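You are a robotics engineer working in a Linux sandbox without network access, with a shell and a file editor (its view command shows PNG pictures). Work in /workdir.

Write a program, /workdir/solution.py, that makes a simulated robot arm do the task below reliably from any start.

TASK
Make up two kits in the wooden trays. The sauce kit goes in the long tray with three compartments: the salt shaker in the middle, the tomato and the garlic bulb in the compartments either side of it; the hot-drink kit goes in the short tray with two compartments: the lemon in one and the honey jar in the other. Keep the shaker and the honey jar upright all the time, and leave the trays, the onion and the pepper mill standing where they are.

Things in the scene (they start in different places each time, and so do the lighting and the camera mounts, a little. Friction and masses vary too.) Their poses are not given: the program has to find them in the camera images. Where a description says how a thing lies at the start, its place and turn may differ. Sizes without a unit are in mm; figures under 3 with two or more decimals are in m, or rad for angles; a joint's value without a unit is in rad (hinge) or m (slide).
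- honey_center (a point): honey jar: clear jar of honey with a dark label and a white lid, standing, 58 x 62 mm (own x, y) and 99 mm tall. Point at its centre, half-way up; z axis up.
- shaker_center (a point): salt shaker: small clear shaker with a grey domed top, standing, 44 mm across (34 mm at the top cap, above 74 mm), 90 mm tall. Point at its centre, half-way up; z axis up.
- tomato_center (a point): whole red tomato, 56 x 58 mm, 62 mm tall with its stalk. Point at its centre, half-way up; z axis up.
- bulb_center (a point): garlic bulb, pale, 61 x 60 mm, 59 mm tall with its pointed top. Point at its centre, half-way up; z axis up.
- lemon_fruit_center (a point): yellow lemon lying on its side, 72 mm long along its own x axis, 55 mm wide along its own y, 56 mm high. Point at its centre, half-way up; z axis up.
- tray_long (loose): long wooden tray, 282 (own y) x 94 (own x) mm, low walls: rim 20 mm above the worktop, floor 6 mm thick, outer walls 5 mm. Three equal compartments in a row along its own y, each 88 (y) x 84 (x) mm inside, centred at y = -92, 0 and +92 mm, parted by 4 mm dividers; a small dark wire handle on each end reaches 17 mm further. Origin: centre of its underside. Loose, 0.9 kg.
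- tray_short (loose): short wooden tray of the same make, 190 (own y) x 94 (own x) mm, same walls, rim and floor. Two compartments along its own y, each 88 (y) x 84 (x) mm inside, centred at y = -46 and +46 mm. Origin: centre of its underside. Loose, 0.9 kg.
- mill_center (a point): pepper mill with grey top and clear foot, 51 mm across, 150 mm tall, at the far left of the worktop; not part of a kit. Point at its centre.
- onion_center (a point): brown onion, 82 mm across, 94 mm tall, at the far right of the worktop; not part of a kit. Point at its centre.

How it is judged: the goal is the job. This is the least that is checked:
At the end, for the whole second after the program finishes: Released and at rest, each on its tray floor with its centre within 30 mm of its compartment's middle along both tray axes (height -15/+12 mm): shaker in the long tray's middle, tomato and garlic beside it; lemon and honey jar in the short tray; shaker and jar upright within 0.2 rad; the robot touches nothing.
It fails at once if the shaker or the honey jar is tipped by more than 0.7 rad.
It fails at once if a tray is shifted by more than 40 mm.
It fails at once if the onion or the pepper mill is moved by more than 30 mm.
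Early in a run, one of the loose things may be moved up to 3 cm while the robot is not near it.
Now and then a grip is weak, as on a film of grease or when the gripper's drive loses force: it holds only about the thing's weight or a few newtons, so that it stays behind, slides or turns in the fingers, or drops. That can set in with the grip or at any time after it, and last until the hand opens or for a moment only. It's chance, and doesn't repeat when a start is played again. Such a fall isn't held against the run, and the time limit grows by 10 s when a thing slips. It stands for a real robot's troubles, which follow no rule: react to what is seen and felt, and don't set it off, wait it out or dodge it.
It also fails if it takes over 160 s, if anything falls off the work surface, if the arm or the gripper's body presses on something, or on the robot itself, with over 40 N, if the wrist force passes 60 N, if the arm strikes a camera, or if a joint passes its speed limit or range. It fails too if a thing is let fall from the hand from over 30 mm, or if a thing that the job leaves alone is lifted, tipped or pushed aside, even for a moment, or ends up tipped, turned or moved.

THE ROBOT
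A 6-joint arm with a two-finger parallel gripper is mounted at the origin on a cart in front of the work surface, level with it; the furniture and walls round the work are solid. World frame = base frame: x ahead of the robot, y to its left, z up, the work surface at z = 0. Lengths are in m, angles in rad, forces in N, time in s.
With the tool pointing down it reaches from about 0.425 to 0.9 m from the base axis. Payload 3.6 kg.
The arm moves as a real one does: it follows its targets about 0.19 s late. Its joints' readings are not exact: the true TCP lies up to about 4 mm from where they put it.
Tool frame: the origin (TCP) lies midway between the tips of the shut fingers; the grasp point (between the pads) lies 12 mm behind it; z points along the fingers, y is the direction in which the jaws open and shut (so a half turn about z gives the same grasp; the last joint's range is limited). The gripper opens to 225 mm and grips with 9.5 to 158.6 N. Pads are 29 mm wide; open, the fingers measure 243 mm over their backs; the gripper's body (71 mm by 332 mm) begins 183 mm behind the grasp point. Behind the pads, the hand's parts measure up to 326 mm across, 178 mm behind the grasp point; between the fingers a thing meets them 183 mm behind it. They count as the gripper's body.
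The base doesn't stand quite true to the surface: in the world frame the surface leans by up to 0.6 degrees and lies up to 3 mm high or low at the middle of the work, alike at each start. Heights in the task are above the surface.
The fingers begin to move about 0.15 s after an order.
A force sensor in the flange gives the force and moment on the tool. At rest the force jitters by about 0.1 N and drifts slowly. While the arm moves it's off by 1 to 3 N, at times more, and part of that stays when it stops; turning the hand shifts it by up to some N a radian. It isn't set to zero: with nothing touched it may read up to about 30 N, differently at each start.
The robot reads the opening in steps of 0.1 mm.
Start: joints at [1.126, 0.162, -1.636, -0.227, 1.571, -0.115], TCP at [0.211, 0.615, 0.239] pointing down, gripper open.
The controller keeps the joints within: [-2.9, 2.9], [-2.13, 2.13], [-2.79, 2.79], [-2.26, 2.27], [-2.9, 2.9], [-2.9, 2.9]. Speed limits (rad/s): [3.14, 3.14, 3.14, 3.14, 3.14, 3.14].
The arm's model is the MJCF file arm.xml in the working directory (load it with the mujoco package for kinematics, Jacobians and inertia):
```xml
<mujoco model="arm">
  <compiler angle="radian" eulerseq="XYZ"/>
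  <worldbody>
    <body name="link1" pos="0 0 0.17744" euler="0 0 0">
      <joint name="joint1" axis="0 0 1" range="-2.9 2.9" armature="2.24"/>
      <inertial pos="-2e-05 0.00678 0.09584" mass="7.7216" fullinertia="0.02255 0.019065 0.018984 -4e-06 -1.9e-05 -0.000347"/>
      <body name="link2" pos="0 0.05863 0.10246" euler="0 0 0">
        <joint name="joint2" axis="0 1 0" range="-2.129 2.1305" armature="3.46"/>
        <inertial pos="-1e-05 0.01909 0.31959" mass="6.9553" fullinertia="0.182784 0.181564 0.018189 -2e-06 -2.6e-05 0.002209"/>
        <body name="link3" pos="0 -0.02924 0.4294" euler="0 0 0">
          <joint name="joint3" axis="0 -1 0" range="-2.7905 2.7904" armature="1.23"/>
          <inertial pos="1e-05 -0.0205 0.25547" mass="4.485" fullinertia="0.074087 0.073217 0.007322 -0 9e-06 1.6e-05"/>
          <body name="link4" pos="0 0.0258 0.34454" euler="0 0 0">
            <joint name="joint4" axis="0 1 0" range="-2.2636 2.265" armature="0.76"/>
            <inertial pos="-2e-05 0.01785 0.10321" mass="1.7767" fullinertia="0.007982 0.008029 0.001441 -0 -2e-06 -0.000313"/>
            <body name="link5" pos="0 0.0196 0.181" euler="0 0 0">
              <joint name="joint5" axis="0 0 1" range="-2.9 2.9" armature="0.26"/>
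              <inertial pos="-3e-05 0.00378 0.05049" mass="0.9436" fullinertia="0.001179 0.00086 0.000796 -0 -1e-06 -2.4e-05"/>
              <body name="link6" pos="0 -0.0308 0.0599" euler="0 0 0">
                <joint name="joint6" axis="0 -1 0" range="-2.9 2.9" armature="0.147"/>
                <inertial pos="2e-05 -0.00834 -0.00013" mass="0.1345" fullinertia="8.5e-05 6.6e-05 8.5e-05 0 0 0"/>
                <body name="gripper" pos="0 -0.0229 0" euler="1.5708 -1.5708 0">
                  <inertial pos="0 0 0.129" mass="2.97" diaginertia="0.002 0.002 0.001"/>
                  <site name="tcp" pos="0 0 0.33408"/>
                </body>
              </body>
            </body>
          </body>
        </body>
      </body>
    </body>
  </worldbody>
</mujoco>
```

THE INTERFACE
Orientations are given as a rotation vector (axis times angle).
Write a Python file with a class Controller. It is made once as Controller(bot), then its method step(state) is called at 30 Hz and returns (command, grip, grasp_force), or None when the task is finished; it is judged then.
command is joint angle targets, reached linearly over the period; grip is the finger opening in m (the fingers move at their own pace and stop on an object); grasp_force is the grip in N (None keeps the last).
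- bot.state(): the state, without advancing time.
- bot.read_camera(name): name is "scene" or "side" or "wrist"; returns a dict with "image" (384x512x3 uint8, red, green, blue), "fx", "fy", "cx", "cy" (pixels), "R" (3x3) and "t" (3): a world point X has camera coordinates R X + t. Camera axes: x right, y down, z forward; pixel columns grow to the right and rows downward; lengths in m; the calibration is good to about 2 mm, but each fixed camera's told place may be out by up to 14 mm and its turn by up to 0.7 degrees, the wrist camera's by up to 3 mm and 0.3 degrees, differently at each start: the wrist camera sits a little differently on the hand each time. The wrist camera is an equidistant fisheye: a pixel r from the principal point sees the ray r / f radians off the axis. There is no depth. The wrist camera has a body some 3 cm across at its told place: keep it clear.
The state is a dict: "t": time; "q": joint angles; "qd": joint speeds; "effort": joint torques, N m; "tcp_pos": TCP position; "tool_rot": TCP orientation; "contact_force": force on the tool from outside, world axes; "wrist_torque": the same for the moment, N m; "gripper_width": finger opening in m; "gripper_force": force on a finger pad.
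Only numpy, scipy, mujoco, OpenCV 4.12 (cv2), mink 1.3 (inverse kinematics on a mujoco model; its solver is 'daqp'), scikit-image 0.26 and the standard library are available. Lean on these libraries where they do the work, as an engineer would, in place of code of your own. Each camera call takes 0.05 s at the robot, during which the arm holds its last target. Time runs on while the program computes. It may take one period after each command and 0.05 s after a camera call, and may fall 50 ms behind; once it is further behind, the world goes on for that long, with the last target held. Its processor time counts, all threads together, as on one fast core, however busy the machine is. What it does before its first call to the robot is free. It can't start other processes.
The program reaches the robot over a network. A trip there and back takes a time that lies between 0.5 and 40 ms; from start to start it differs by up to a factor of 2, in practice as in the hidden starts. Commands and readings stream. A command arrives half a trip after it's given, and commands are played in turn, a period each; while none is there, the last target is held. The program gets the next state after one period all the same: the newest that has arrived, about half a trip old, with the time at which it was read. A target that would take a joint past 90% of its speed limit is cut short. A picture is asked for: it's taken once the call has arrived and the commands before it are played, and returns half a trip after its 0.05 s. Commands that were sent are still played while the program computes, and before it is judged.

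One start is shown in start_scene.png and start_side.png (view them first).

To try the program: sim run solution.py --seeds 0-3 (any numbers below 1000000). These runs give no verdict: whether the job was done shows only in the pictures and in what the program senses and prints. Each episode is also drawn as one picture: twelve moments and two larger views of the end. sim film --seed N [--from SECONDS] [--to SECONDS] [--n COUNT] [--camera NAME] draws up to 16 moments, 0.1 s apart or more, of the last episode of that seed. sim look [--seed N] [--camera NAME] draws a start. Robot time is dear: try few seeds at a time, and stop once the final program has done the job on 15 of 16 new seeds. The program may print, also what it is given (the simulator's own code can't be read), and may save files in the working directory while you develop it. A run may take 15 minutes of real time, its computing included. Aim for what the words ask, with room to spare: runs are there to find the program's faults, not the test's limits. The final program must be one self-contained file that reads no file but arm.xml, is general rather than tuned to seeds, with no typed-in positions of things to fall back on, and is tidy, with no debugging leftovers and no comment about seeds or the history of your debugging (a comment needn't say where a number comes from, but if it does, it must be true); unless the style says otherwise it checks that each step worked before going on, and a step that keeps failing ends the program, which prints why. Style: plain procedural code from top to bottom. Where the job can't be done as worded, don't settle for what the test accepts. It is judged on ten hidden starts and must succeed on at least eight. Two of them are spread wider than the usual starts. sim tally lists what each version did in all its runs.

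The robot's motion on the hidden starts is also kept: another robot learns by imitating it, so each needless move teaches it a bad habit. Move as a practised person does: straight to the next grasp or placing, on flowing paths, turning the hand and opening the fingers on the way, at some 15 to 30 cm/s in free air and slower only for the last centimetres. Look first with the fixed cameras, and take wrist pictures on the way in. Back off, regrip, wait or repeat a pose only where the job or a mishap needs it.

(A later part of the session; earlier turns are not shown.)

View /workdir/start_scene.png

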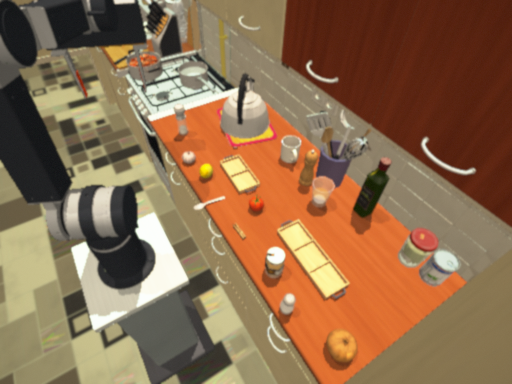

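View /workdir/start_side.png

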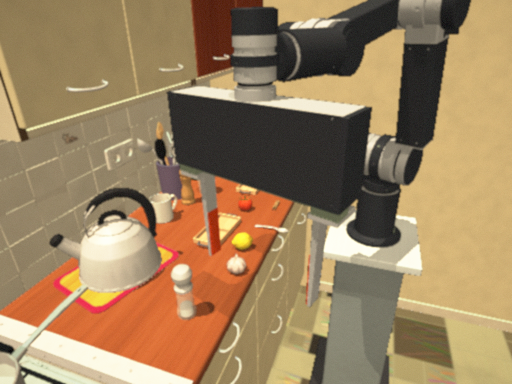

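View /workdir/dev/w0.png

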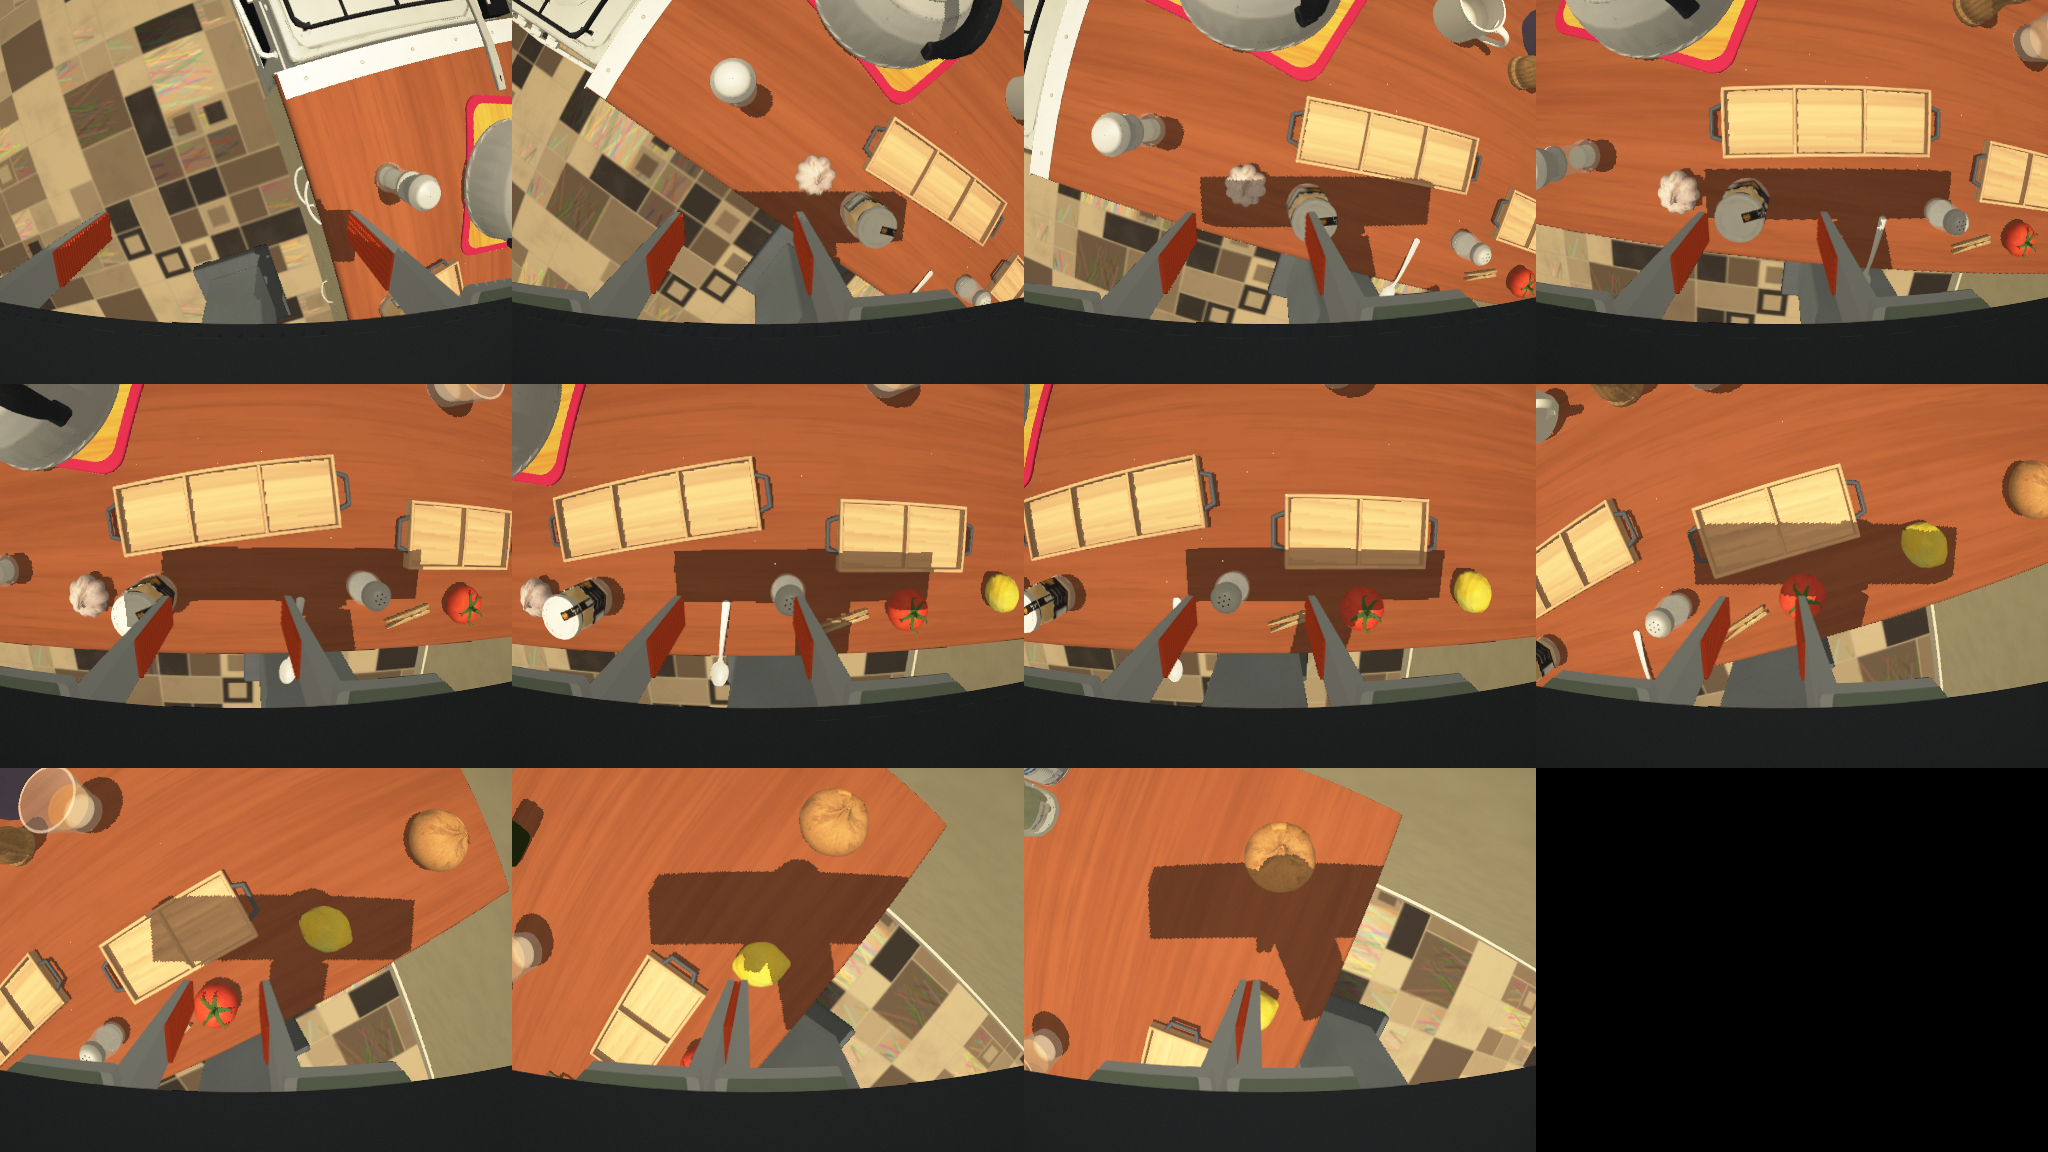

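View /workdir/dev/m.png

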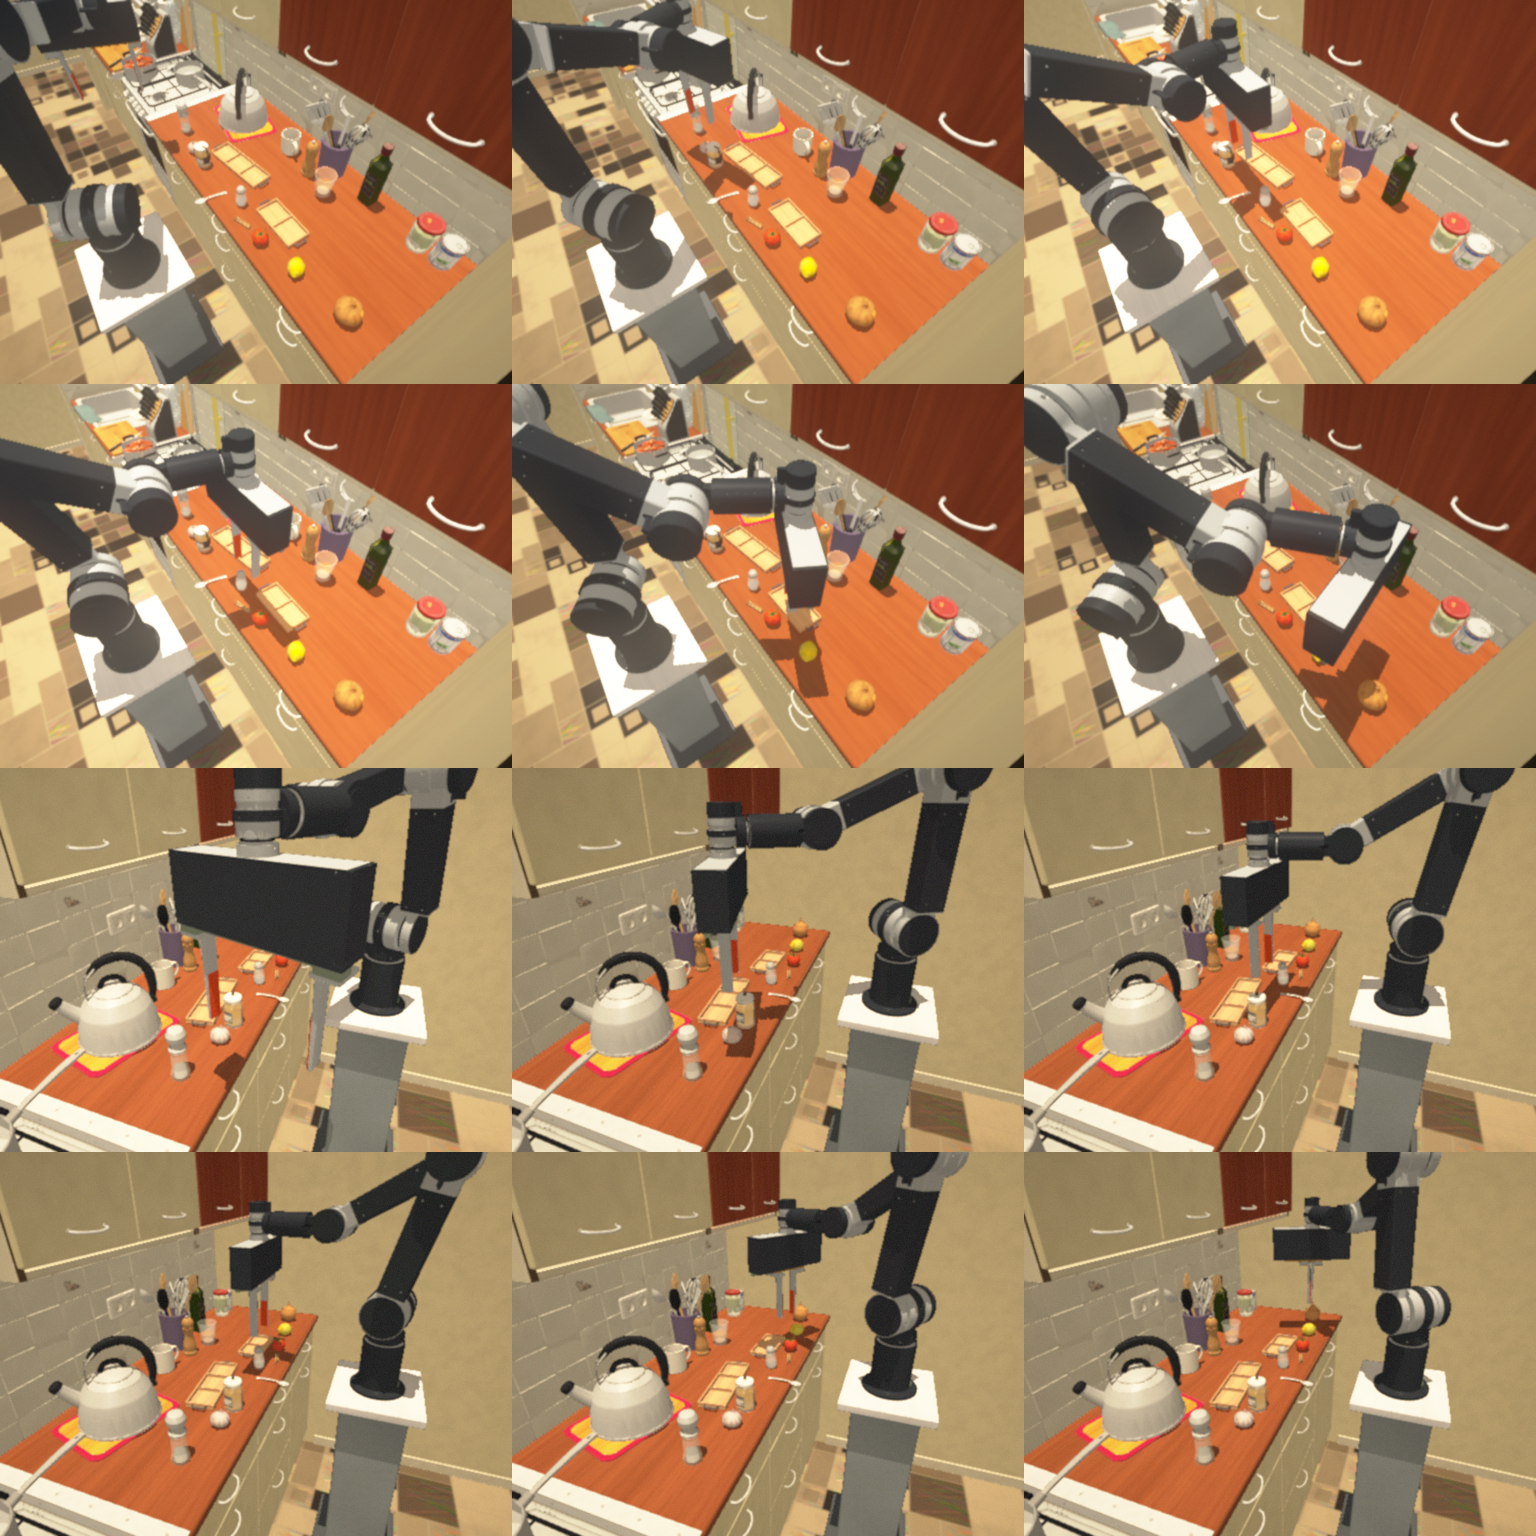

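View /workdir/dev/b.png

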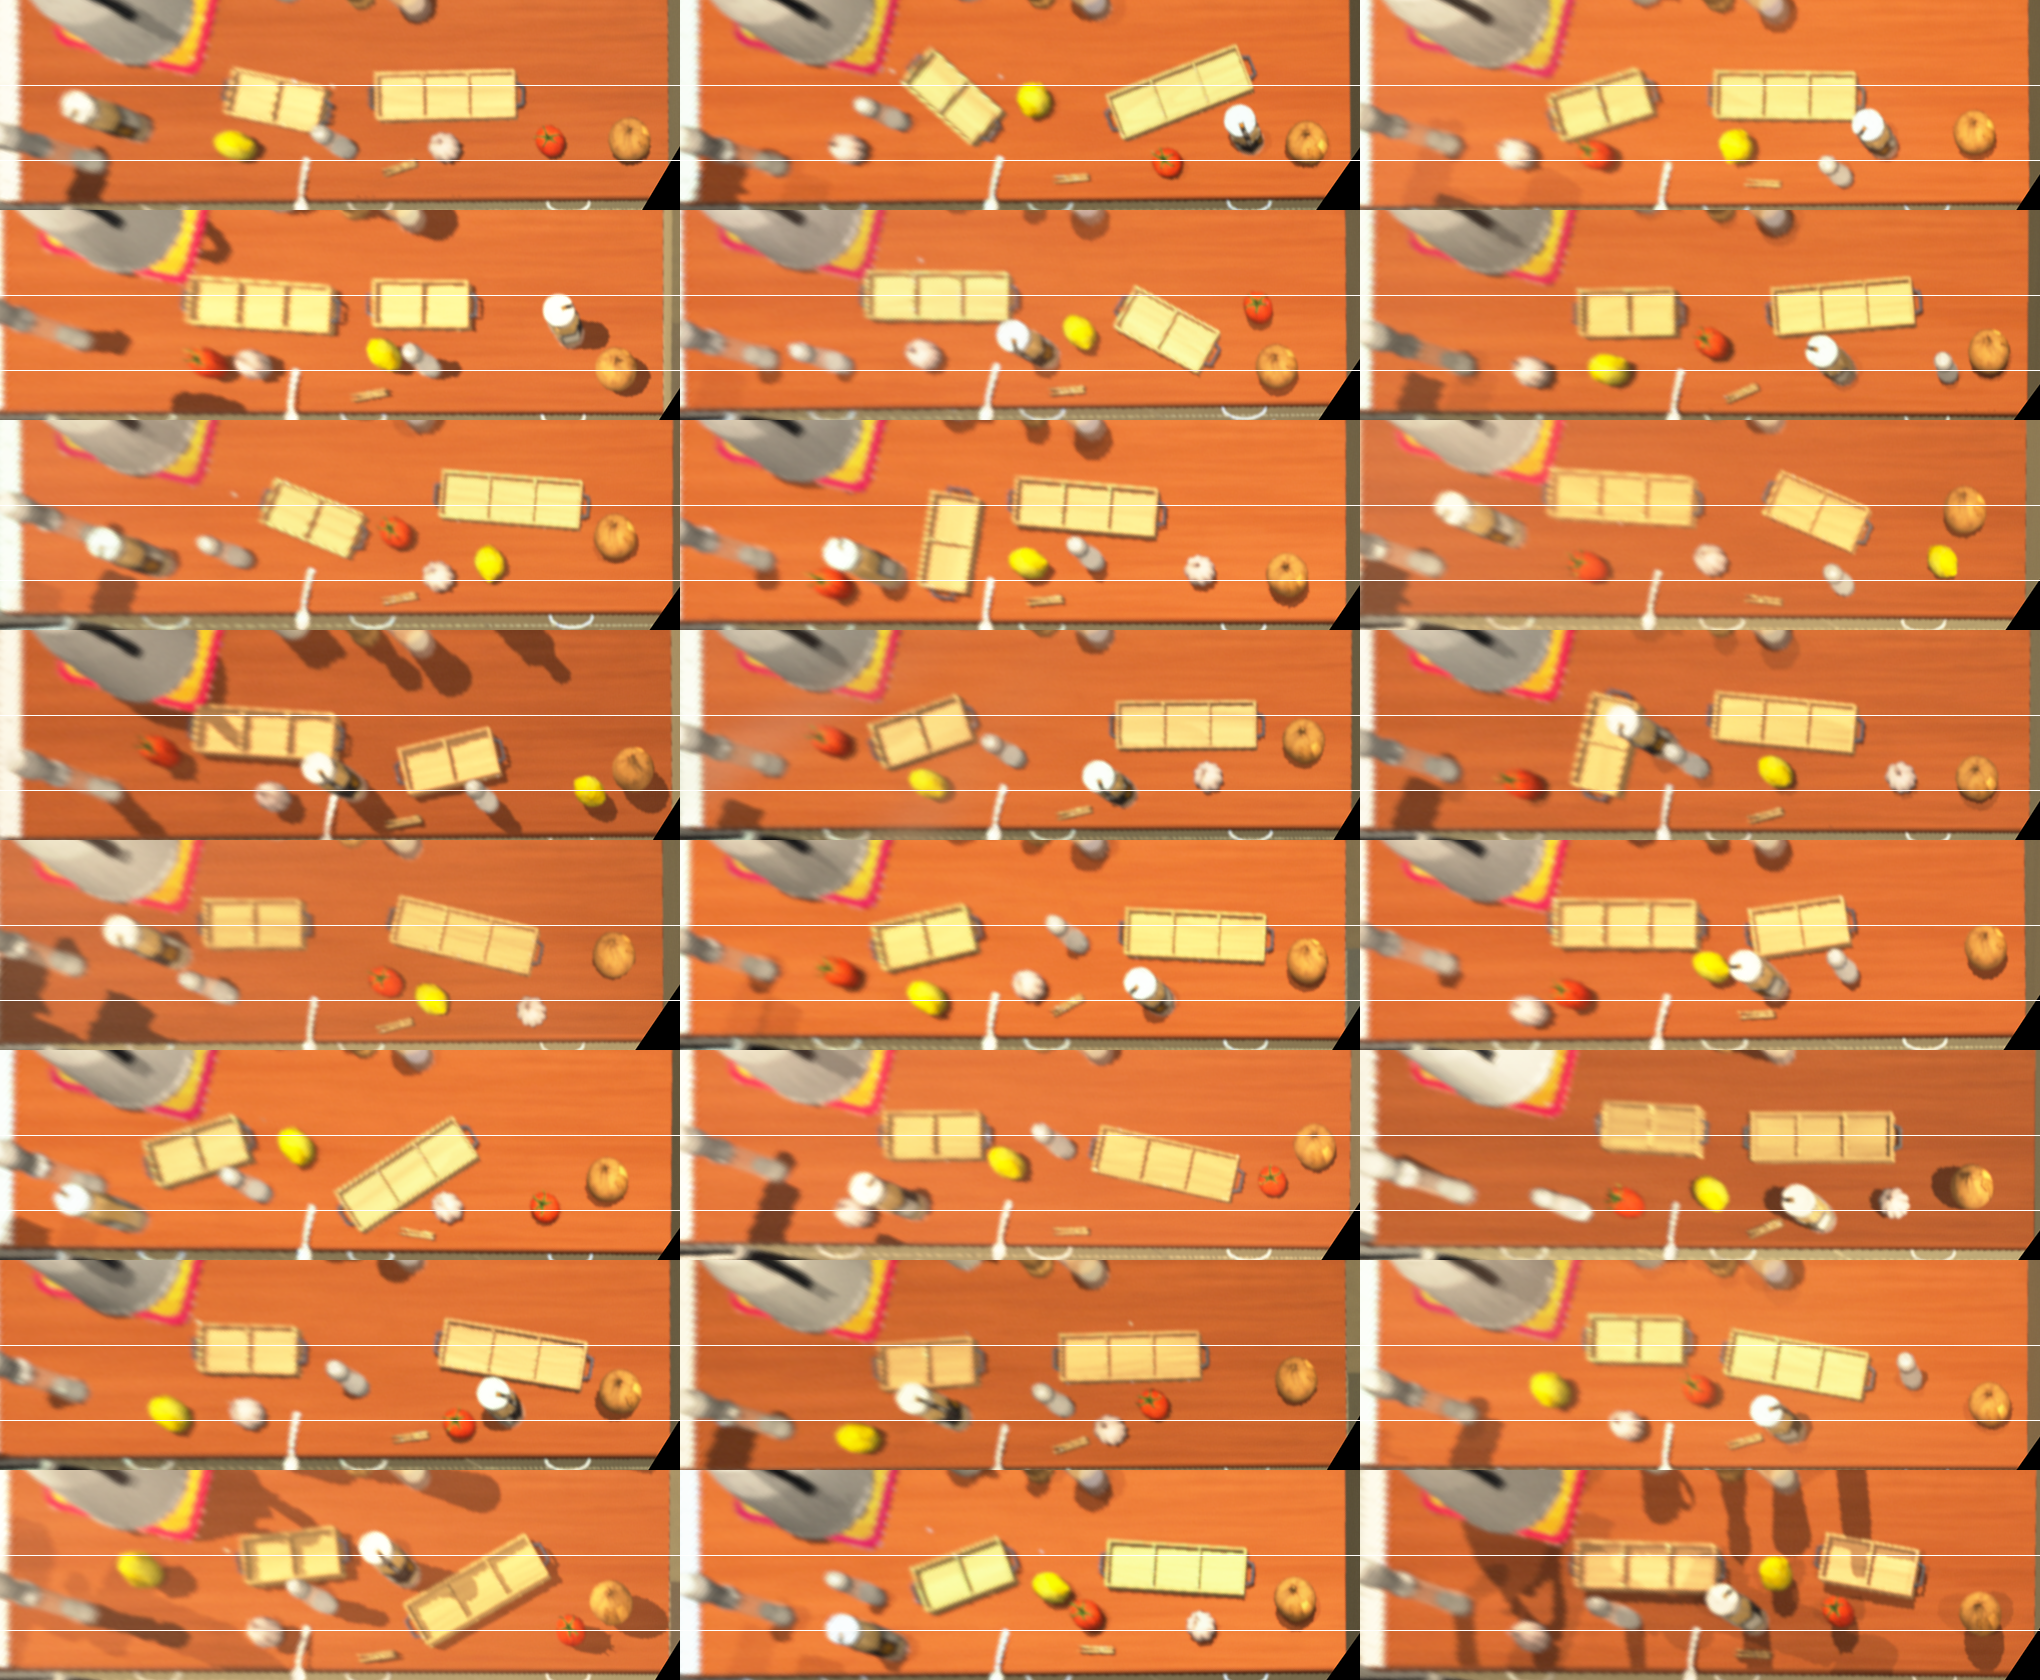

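```bash
cd /workdir; cat > dev/v5.py <<'E'
import pickle,glob,cv2,numpy as np
fs=sorted(glob.glob('dev/d_*.pkl'))
def feats(im):
    f=im.astype('f4')+4
    g=f[...,1]/f[...,0];b=f[...,2]/f[...,0]
    return g,b
ims=[]
for k in(0,4,10,11,22,25):
    ims.append(pickle.load(open(fs[k],'rb'))['scene']['image'][90:370,140:400])
log,pics=pickle.load(open(sorted(glob.glob('dev/s_*.pkl'))[0],'rb'))
log,pics2=pickle.load(open(sorted(glob.glob('dev/s_*.pkl'))[1],'rb'))
rows=[[],[],[]]
for im in ims:
    g,b=feats(im)
    rows[0].append(im[...,::-1])
    rows[1].append(cv2.applyColorMap(np.clip((g-.1)/1.0*255,0,255).astype('u1'),cv2.COLORMAP_TURBO))
    rows[2].append(cv2.applyColorMap(np.clip(b*255,0,255).astype('u1'),cv2.COLORMAP_TURBO))
cv2.imwrite('dev/m.png',cv2.resize(np.vstack([np.hstack(r) for r in rows]),None,fx=1.3,fy=1.3))
rows=[[],[],[]]
for im in [pics[3]['wrist']['image'],pics[7]['wrist']['image'],pics2[4]['wrist']['image'],pics2[8]['wrist']['image']]:
    g,b=feats(im)
    rows[0].append(im[...,::-1])
    rows[1].append(cv2.applyColorMap(np.clip((g-.1)/1.0*255,0,255).astype('u1'),cv2.COLORMAP_TURBO))
    rows[2].append(cv2.applyColorMap(np.clip(b*255,0,255).astype('u1'),cv2.COLORMAP_TURBO))
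cv2.imwrite('dev/b.png',np.vstack([np.hstack(r) for r in rows]))
c=[pics[5]['wrist']['image'][160:290,0:170],pics[5]['wrist']['image'][160:290,230:400],pics[7]['wrist']['image'][160:290,80:250],pics[1]['wrist']['image'][140:270,260:430],pics2[8]['wrist']['image'][140:270,170:340],pics[2]['side']['image'][210:340,130:300]]
c=[cv2.resize(x[...,::-1],None,fx=4,fy=4,interpolation=cv2.INTER_CUBIC) for x in c]
cv2.imwrite('dev/c.png',np.vstack([np.hstack(c[:3]),np.hstack(c[3:])]))
E
python dev/v5.py
```

View /workdir/dev/m.png

View /workdir/dev/b.png

View /workdir/dev/c.png

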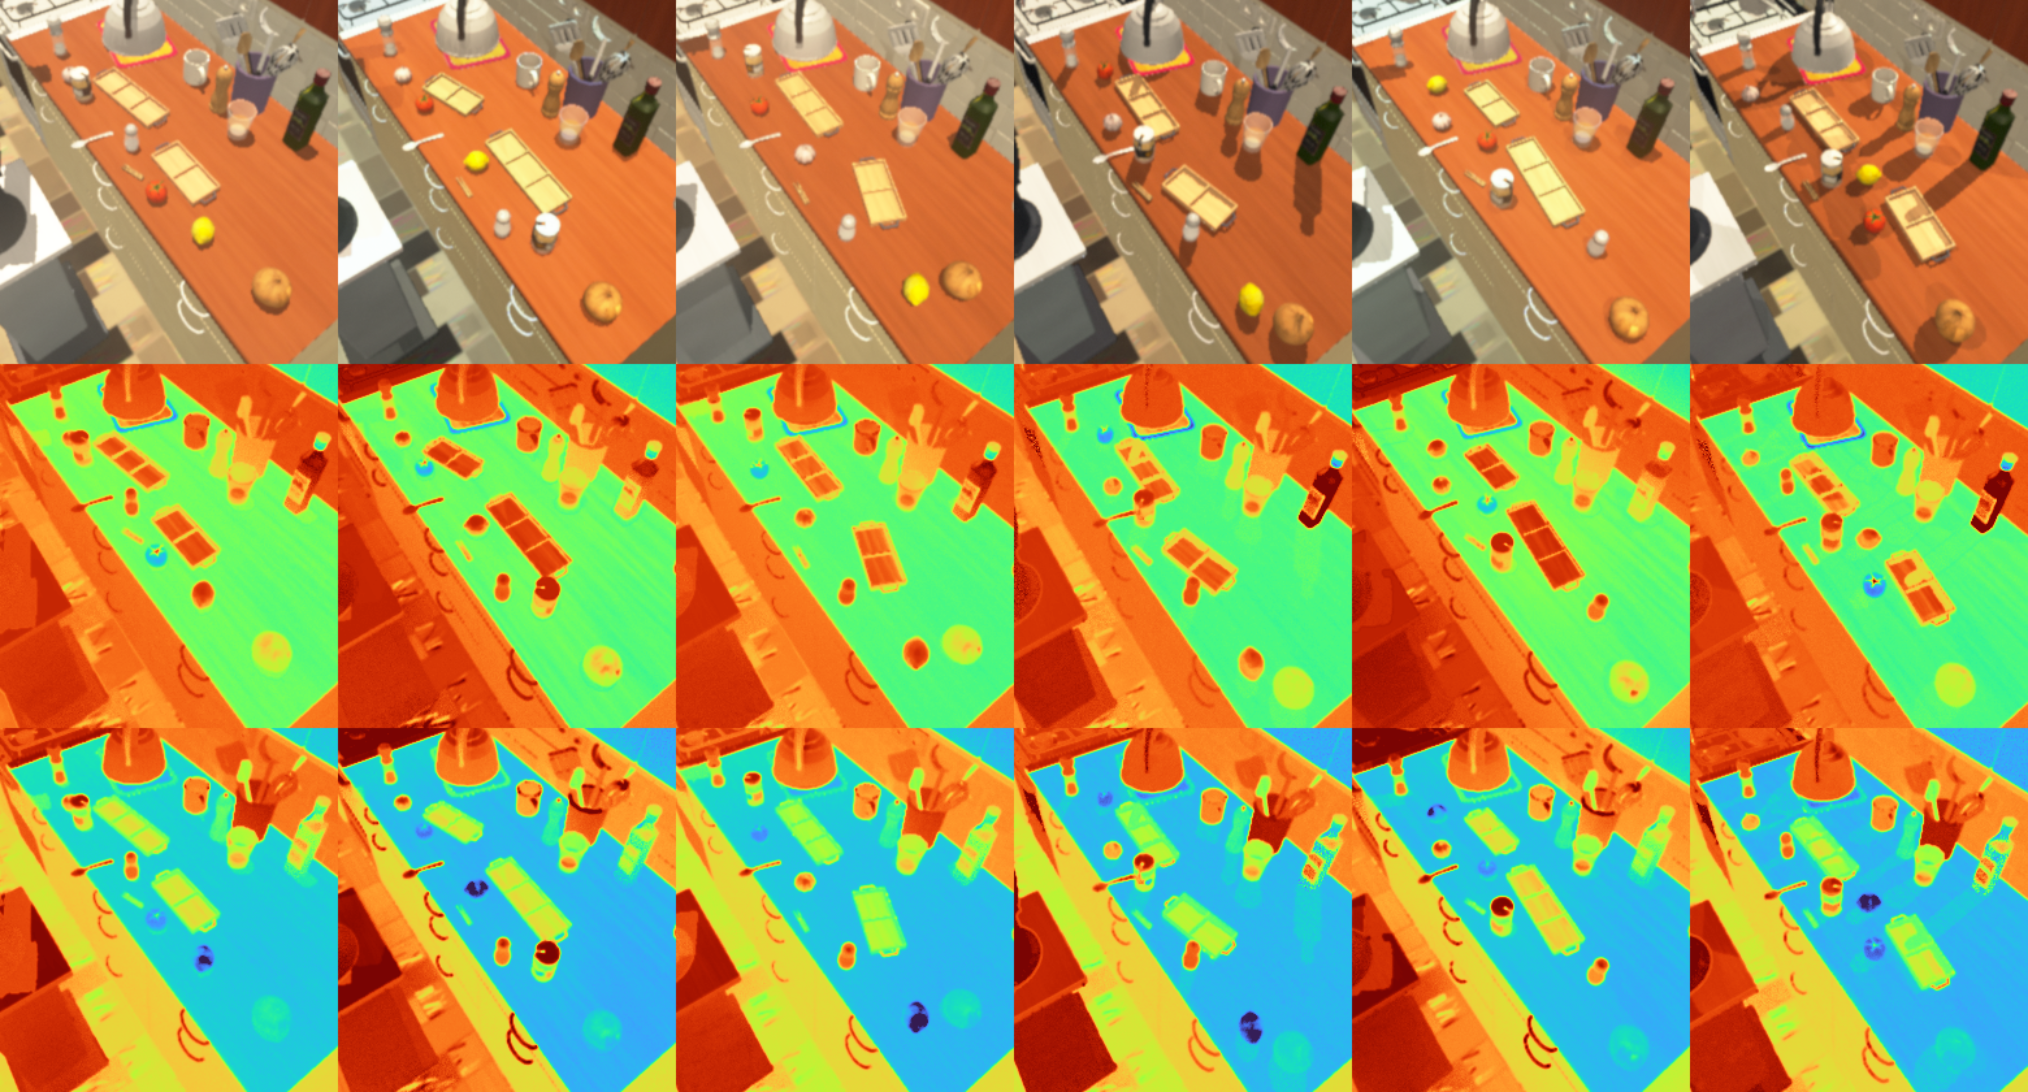

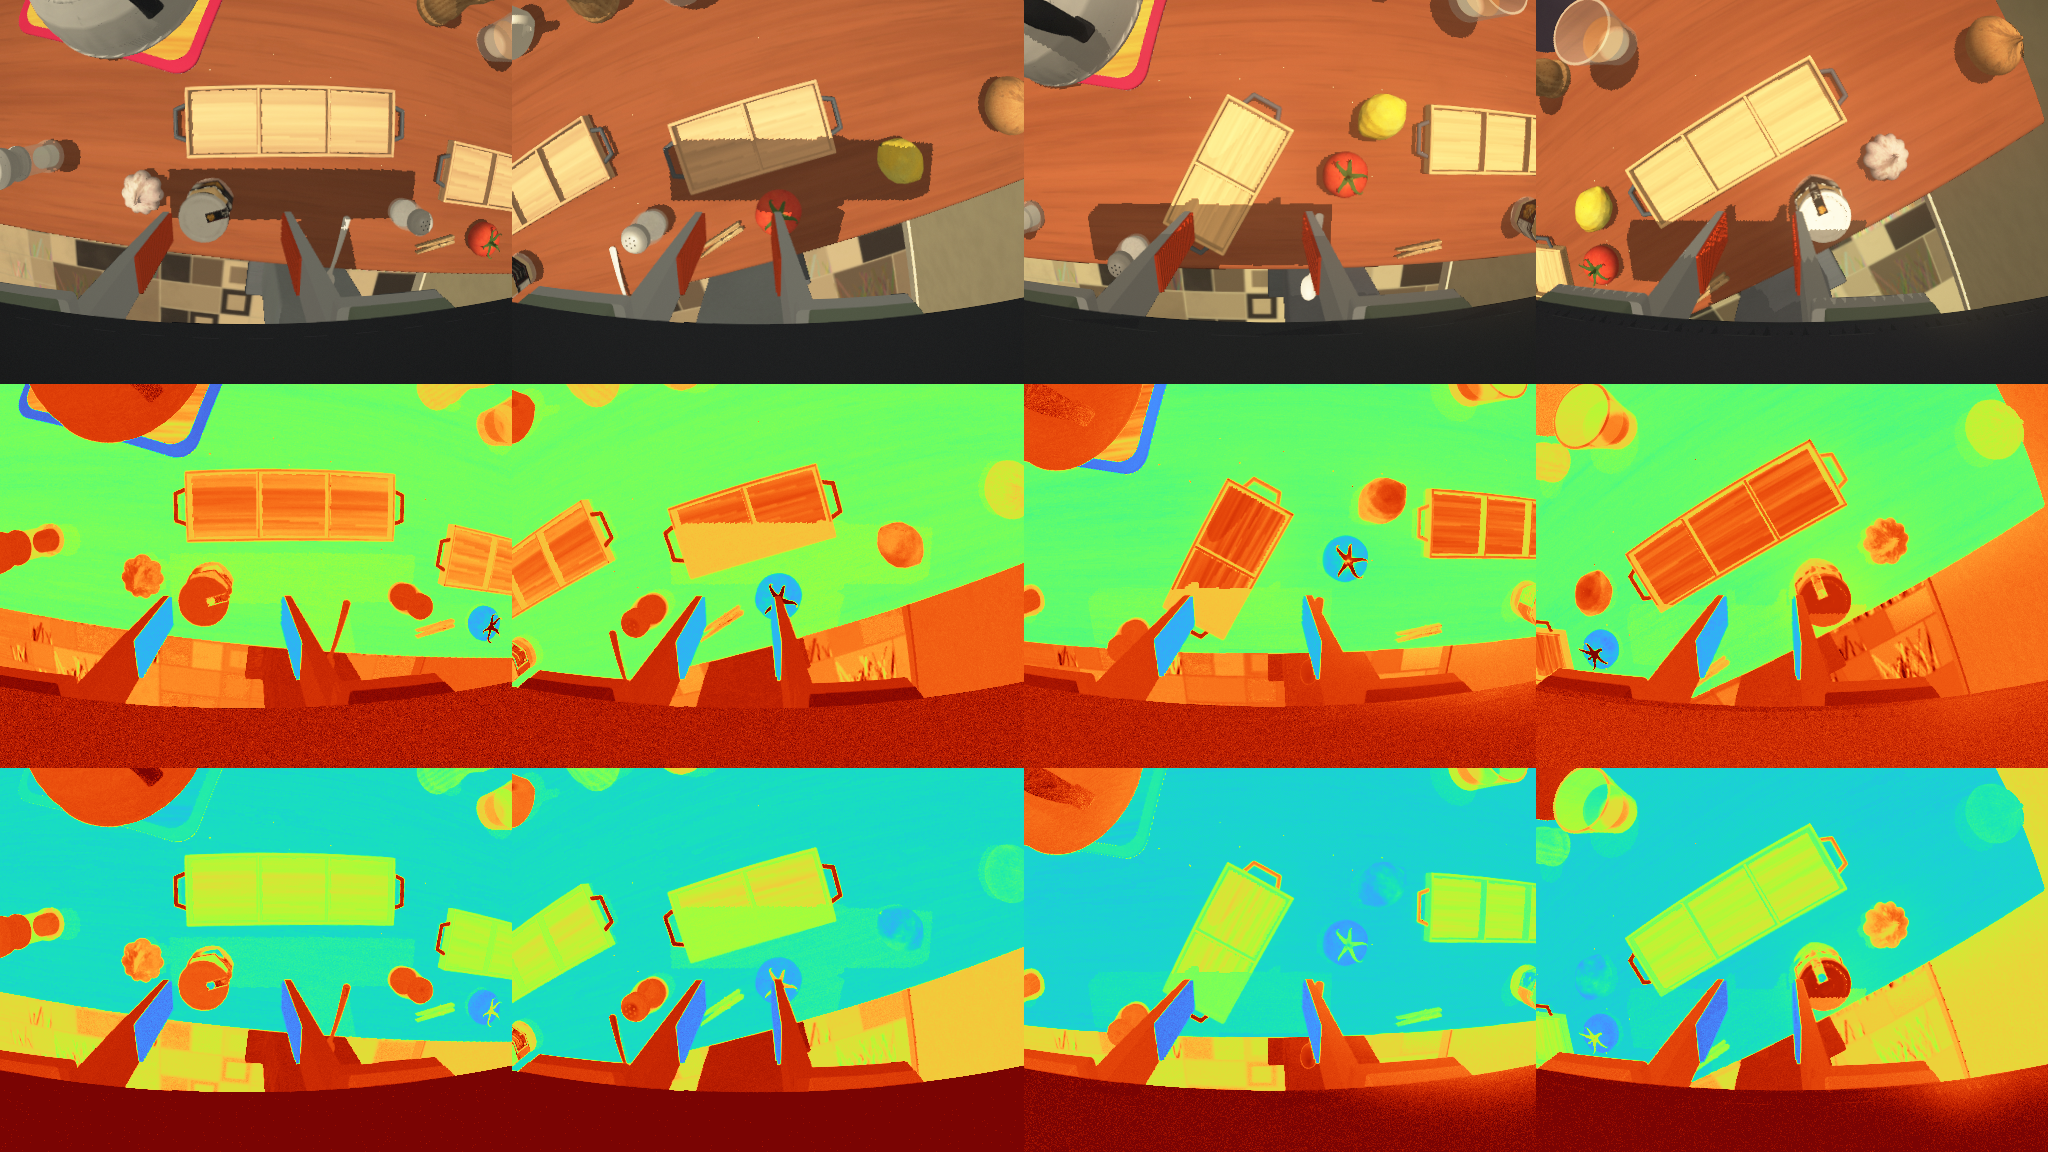

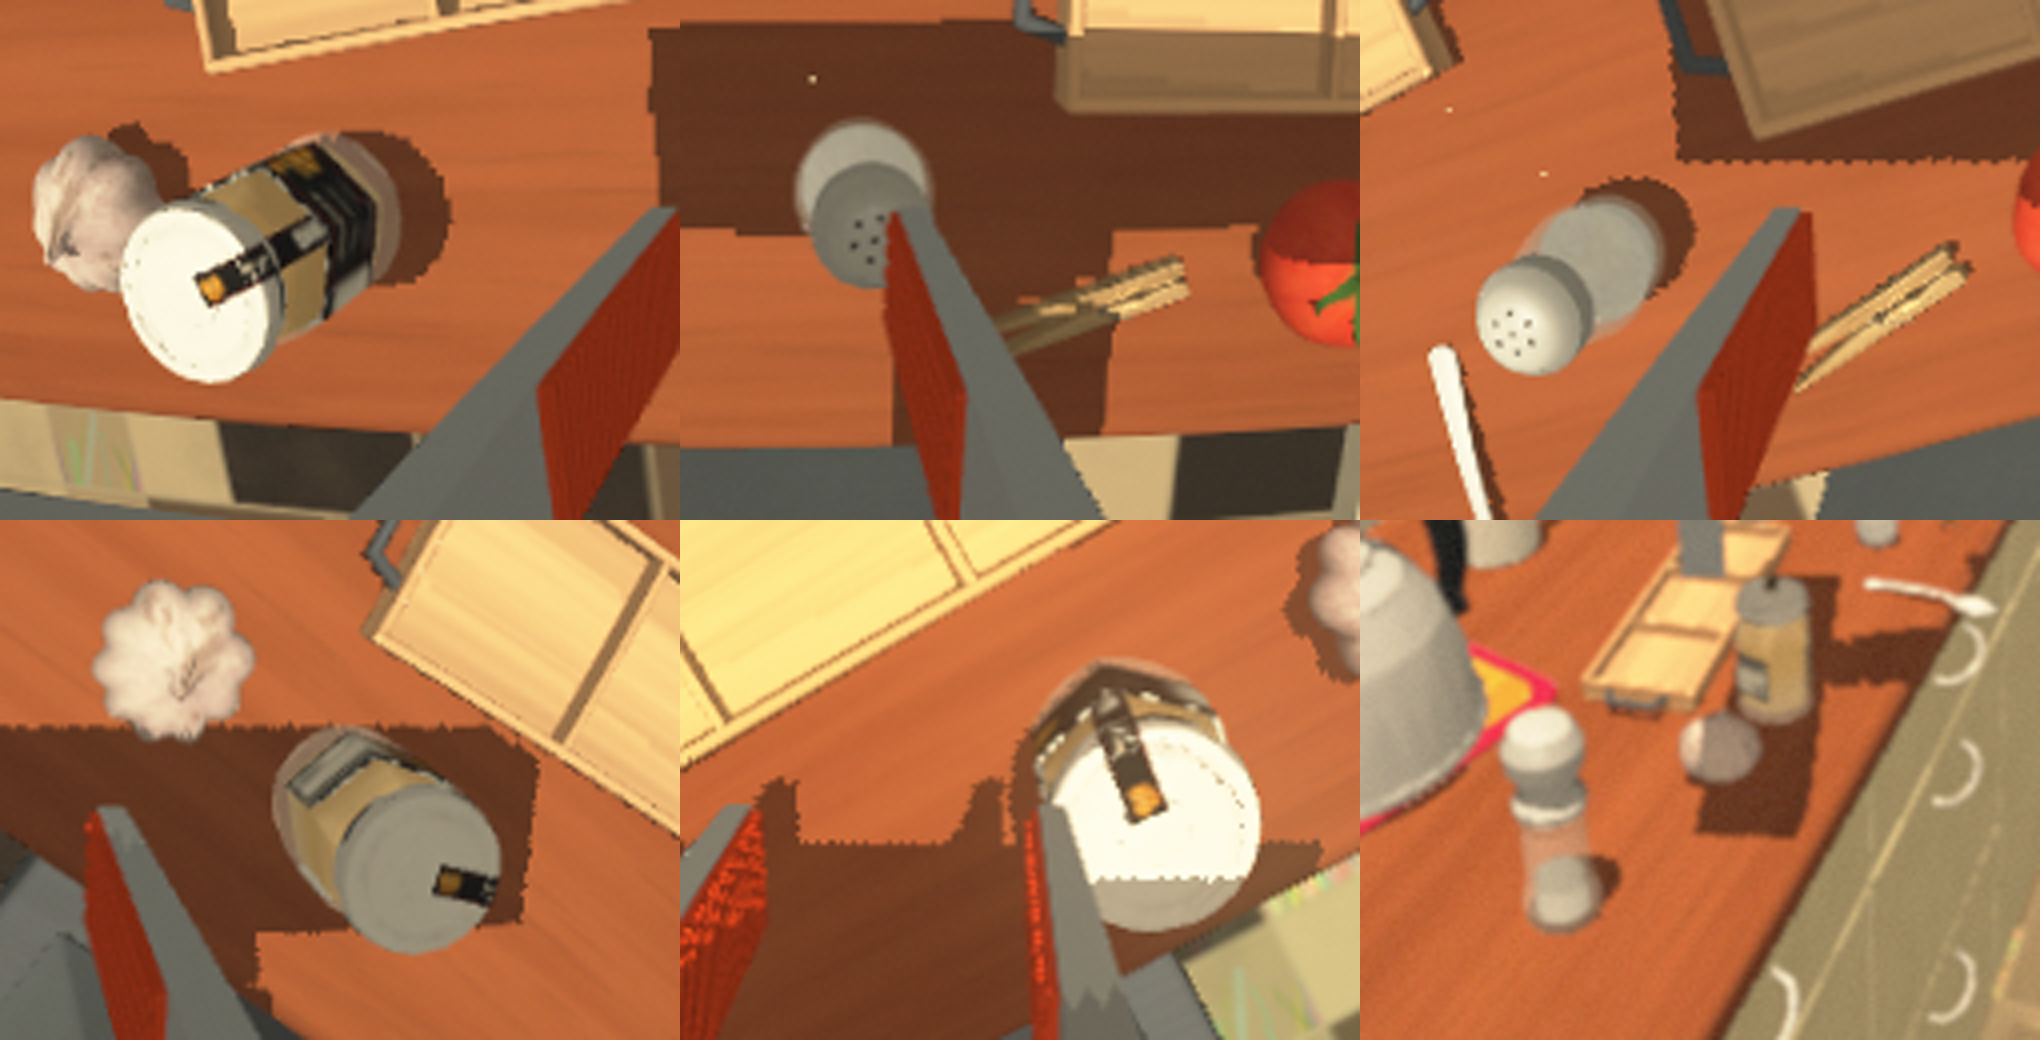

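```bash
cd /workdir; cat > dev/v6.py <<'E'
import pickle,glob,cv2,numpy as np
from scipy.spatial.transform import Rotation as Ro
np.set_printoptions(precision=3,suppress=True)
D=[pickle.load(open(f,'rb')) for f in sorted(glob.glob('dev/d_*.pkl'))]
def warp(c,P,fish=False):
    P=P@np.array(c['R']).T+c['t']
    if fish:
        r=np.hypot(P[...,0],P[...,1]);k=np.arctan2(r,P[...,2])/r
    else: k=1/P[...,2]
    return cv2.remap(c['image'],(c['fx']*P[...,0]*k+c['cx']).astype('f4'),(c['fy']*P[...,1]*k+c['cy']).astype('f4'),cv2.INTER_CUBIC)[...,::-1].copy()
rows=[]
for n in('scene','side'):
    Z,Y=np.meshgrid(np.arange(.65,.4,-.001),np.arange(.9,-.6,-.001),indexing='ij')
    o=np.mean([warp(d[n],np.stack([0*Y+.62,Y,Z],-1)) for d in D],0).astype('u1')
    for z in(.45,.5,.55,.6):
        k=int(round((.65-z)*1000));o[k,::4]=255
    for y in np.arange(-.5,.9,.1):
        k=int(round((.9-y)*1000));o[::4,k]=255;cv2.putText(o,'%.1f'%y,(k,15),0,.5,(255,255,255))
    rows.append(o)
X,Y=np.meshgrid(np.arange(.95,.28,-.001),np.arange(.8,-.7,-.001),indexing='ij')
o=np.mean([warp(d['scene'],np.stack([X,Y,0*X],-1)) for d in D],0).astype('u1')
for x in np.arange(.3,.95,.1): o[int(round((.95-x)*1000)),::4]=255
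for y in np.arange(-.6,.8,.1):
    k=int(round((.8-y)*1000));o[::4,k]=255;cv2.putText(o,'%.1f'%y,(k,15),0,.5,(255,255,255))
rows.append(o[:,:1500])
cv2.imwrite('dev/m.png',np.vstack([r[:,:1500] for r in rows]))
# hand in tool frame
rows=[]
for n,ax in(('side',0),):
    A,Z=None,None
    ims=[]
    for d in D:
        st=d['state'];Rt=Ro.from_rotvec(st['tool_rot']).as_matrix()
        Z,A=np.meshgrid(np.arange(-.45,.03,.0005),np.arange(.2,-.2,-.0005),indexing='ij')
        ims.append(warp(d[n],np.stack([0*A+.0145,A,Z],-1)@Rt.T+st['tcp_pos']))
log,pics=pickle.load(open(sorted(glob.glob('dev/s_*.pkl'))[0],'rb'))
out=[]
for p,n in((pics[4],'wrist'),(pics[4],'side')):
    st=p['state'];Rt=Ro.from_rotvec(st['tool_rot']).as_matrix()
    if n=='wrist': P=np.stack([0*A+.0145,-A,Z],-1)
    else: P=np.stack([A,0*A,Z],-1)
    o=warp(p[n],P@Rt.T+st['tcp_pos'],n=='wrist')
    o[::100,::4]=255;o[::4,::100]=255
    out.append(o)
cv2.imwrite('dev/b.png',np.hstack(out))
E
python dev/v6.py
```

View /workdir/dev/m.png

View /workdir/dev/b.png

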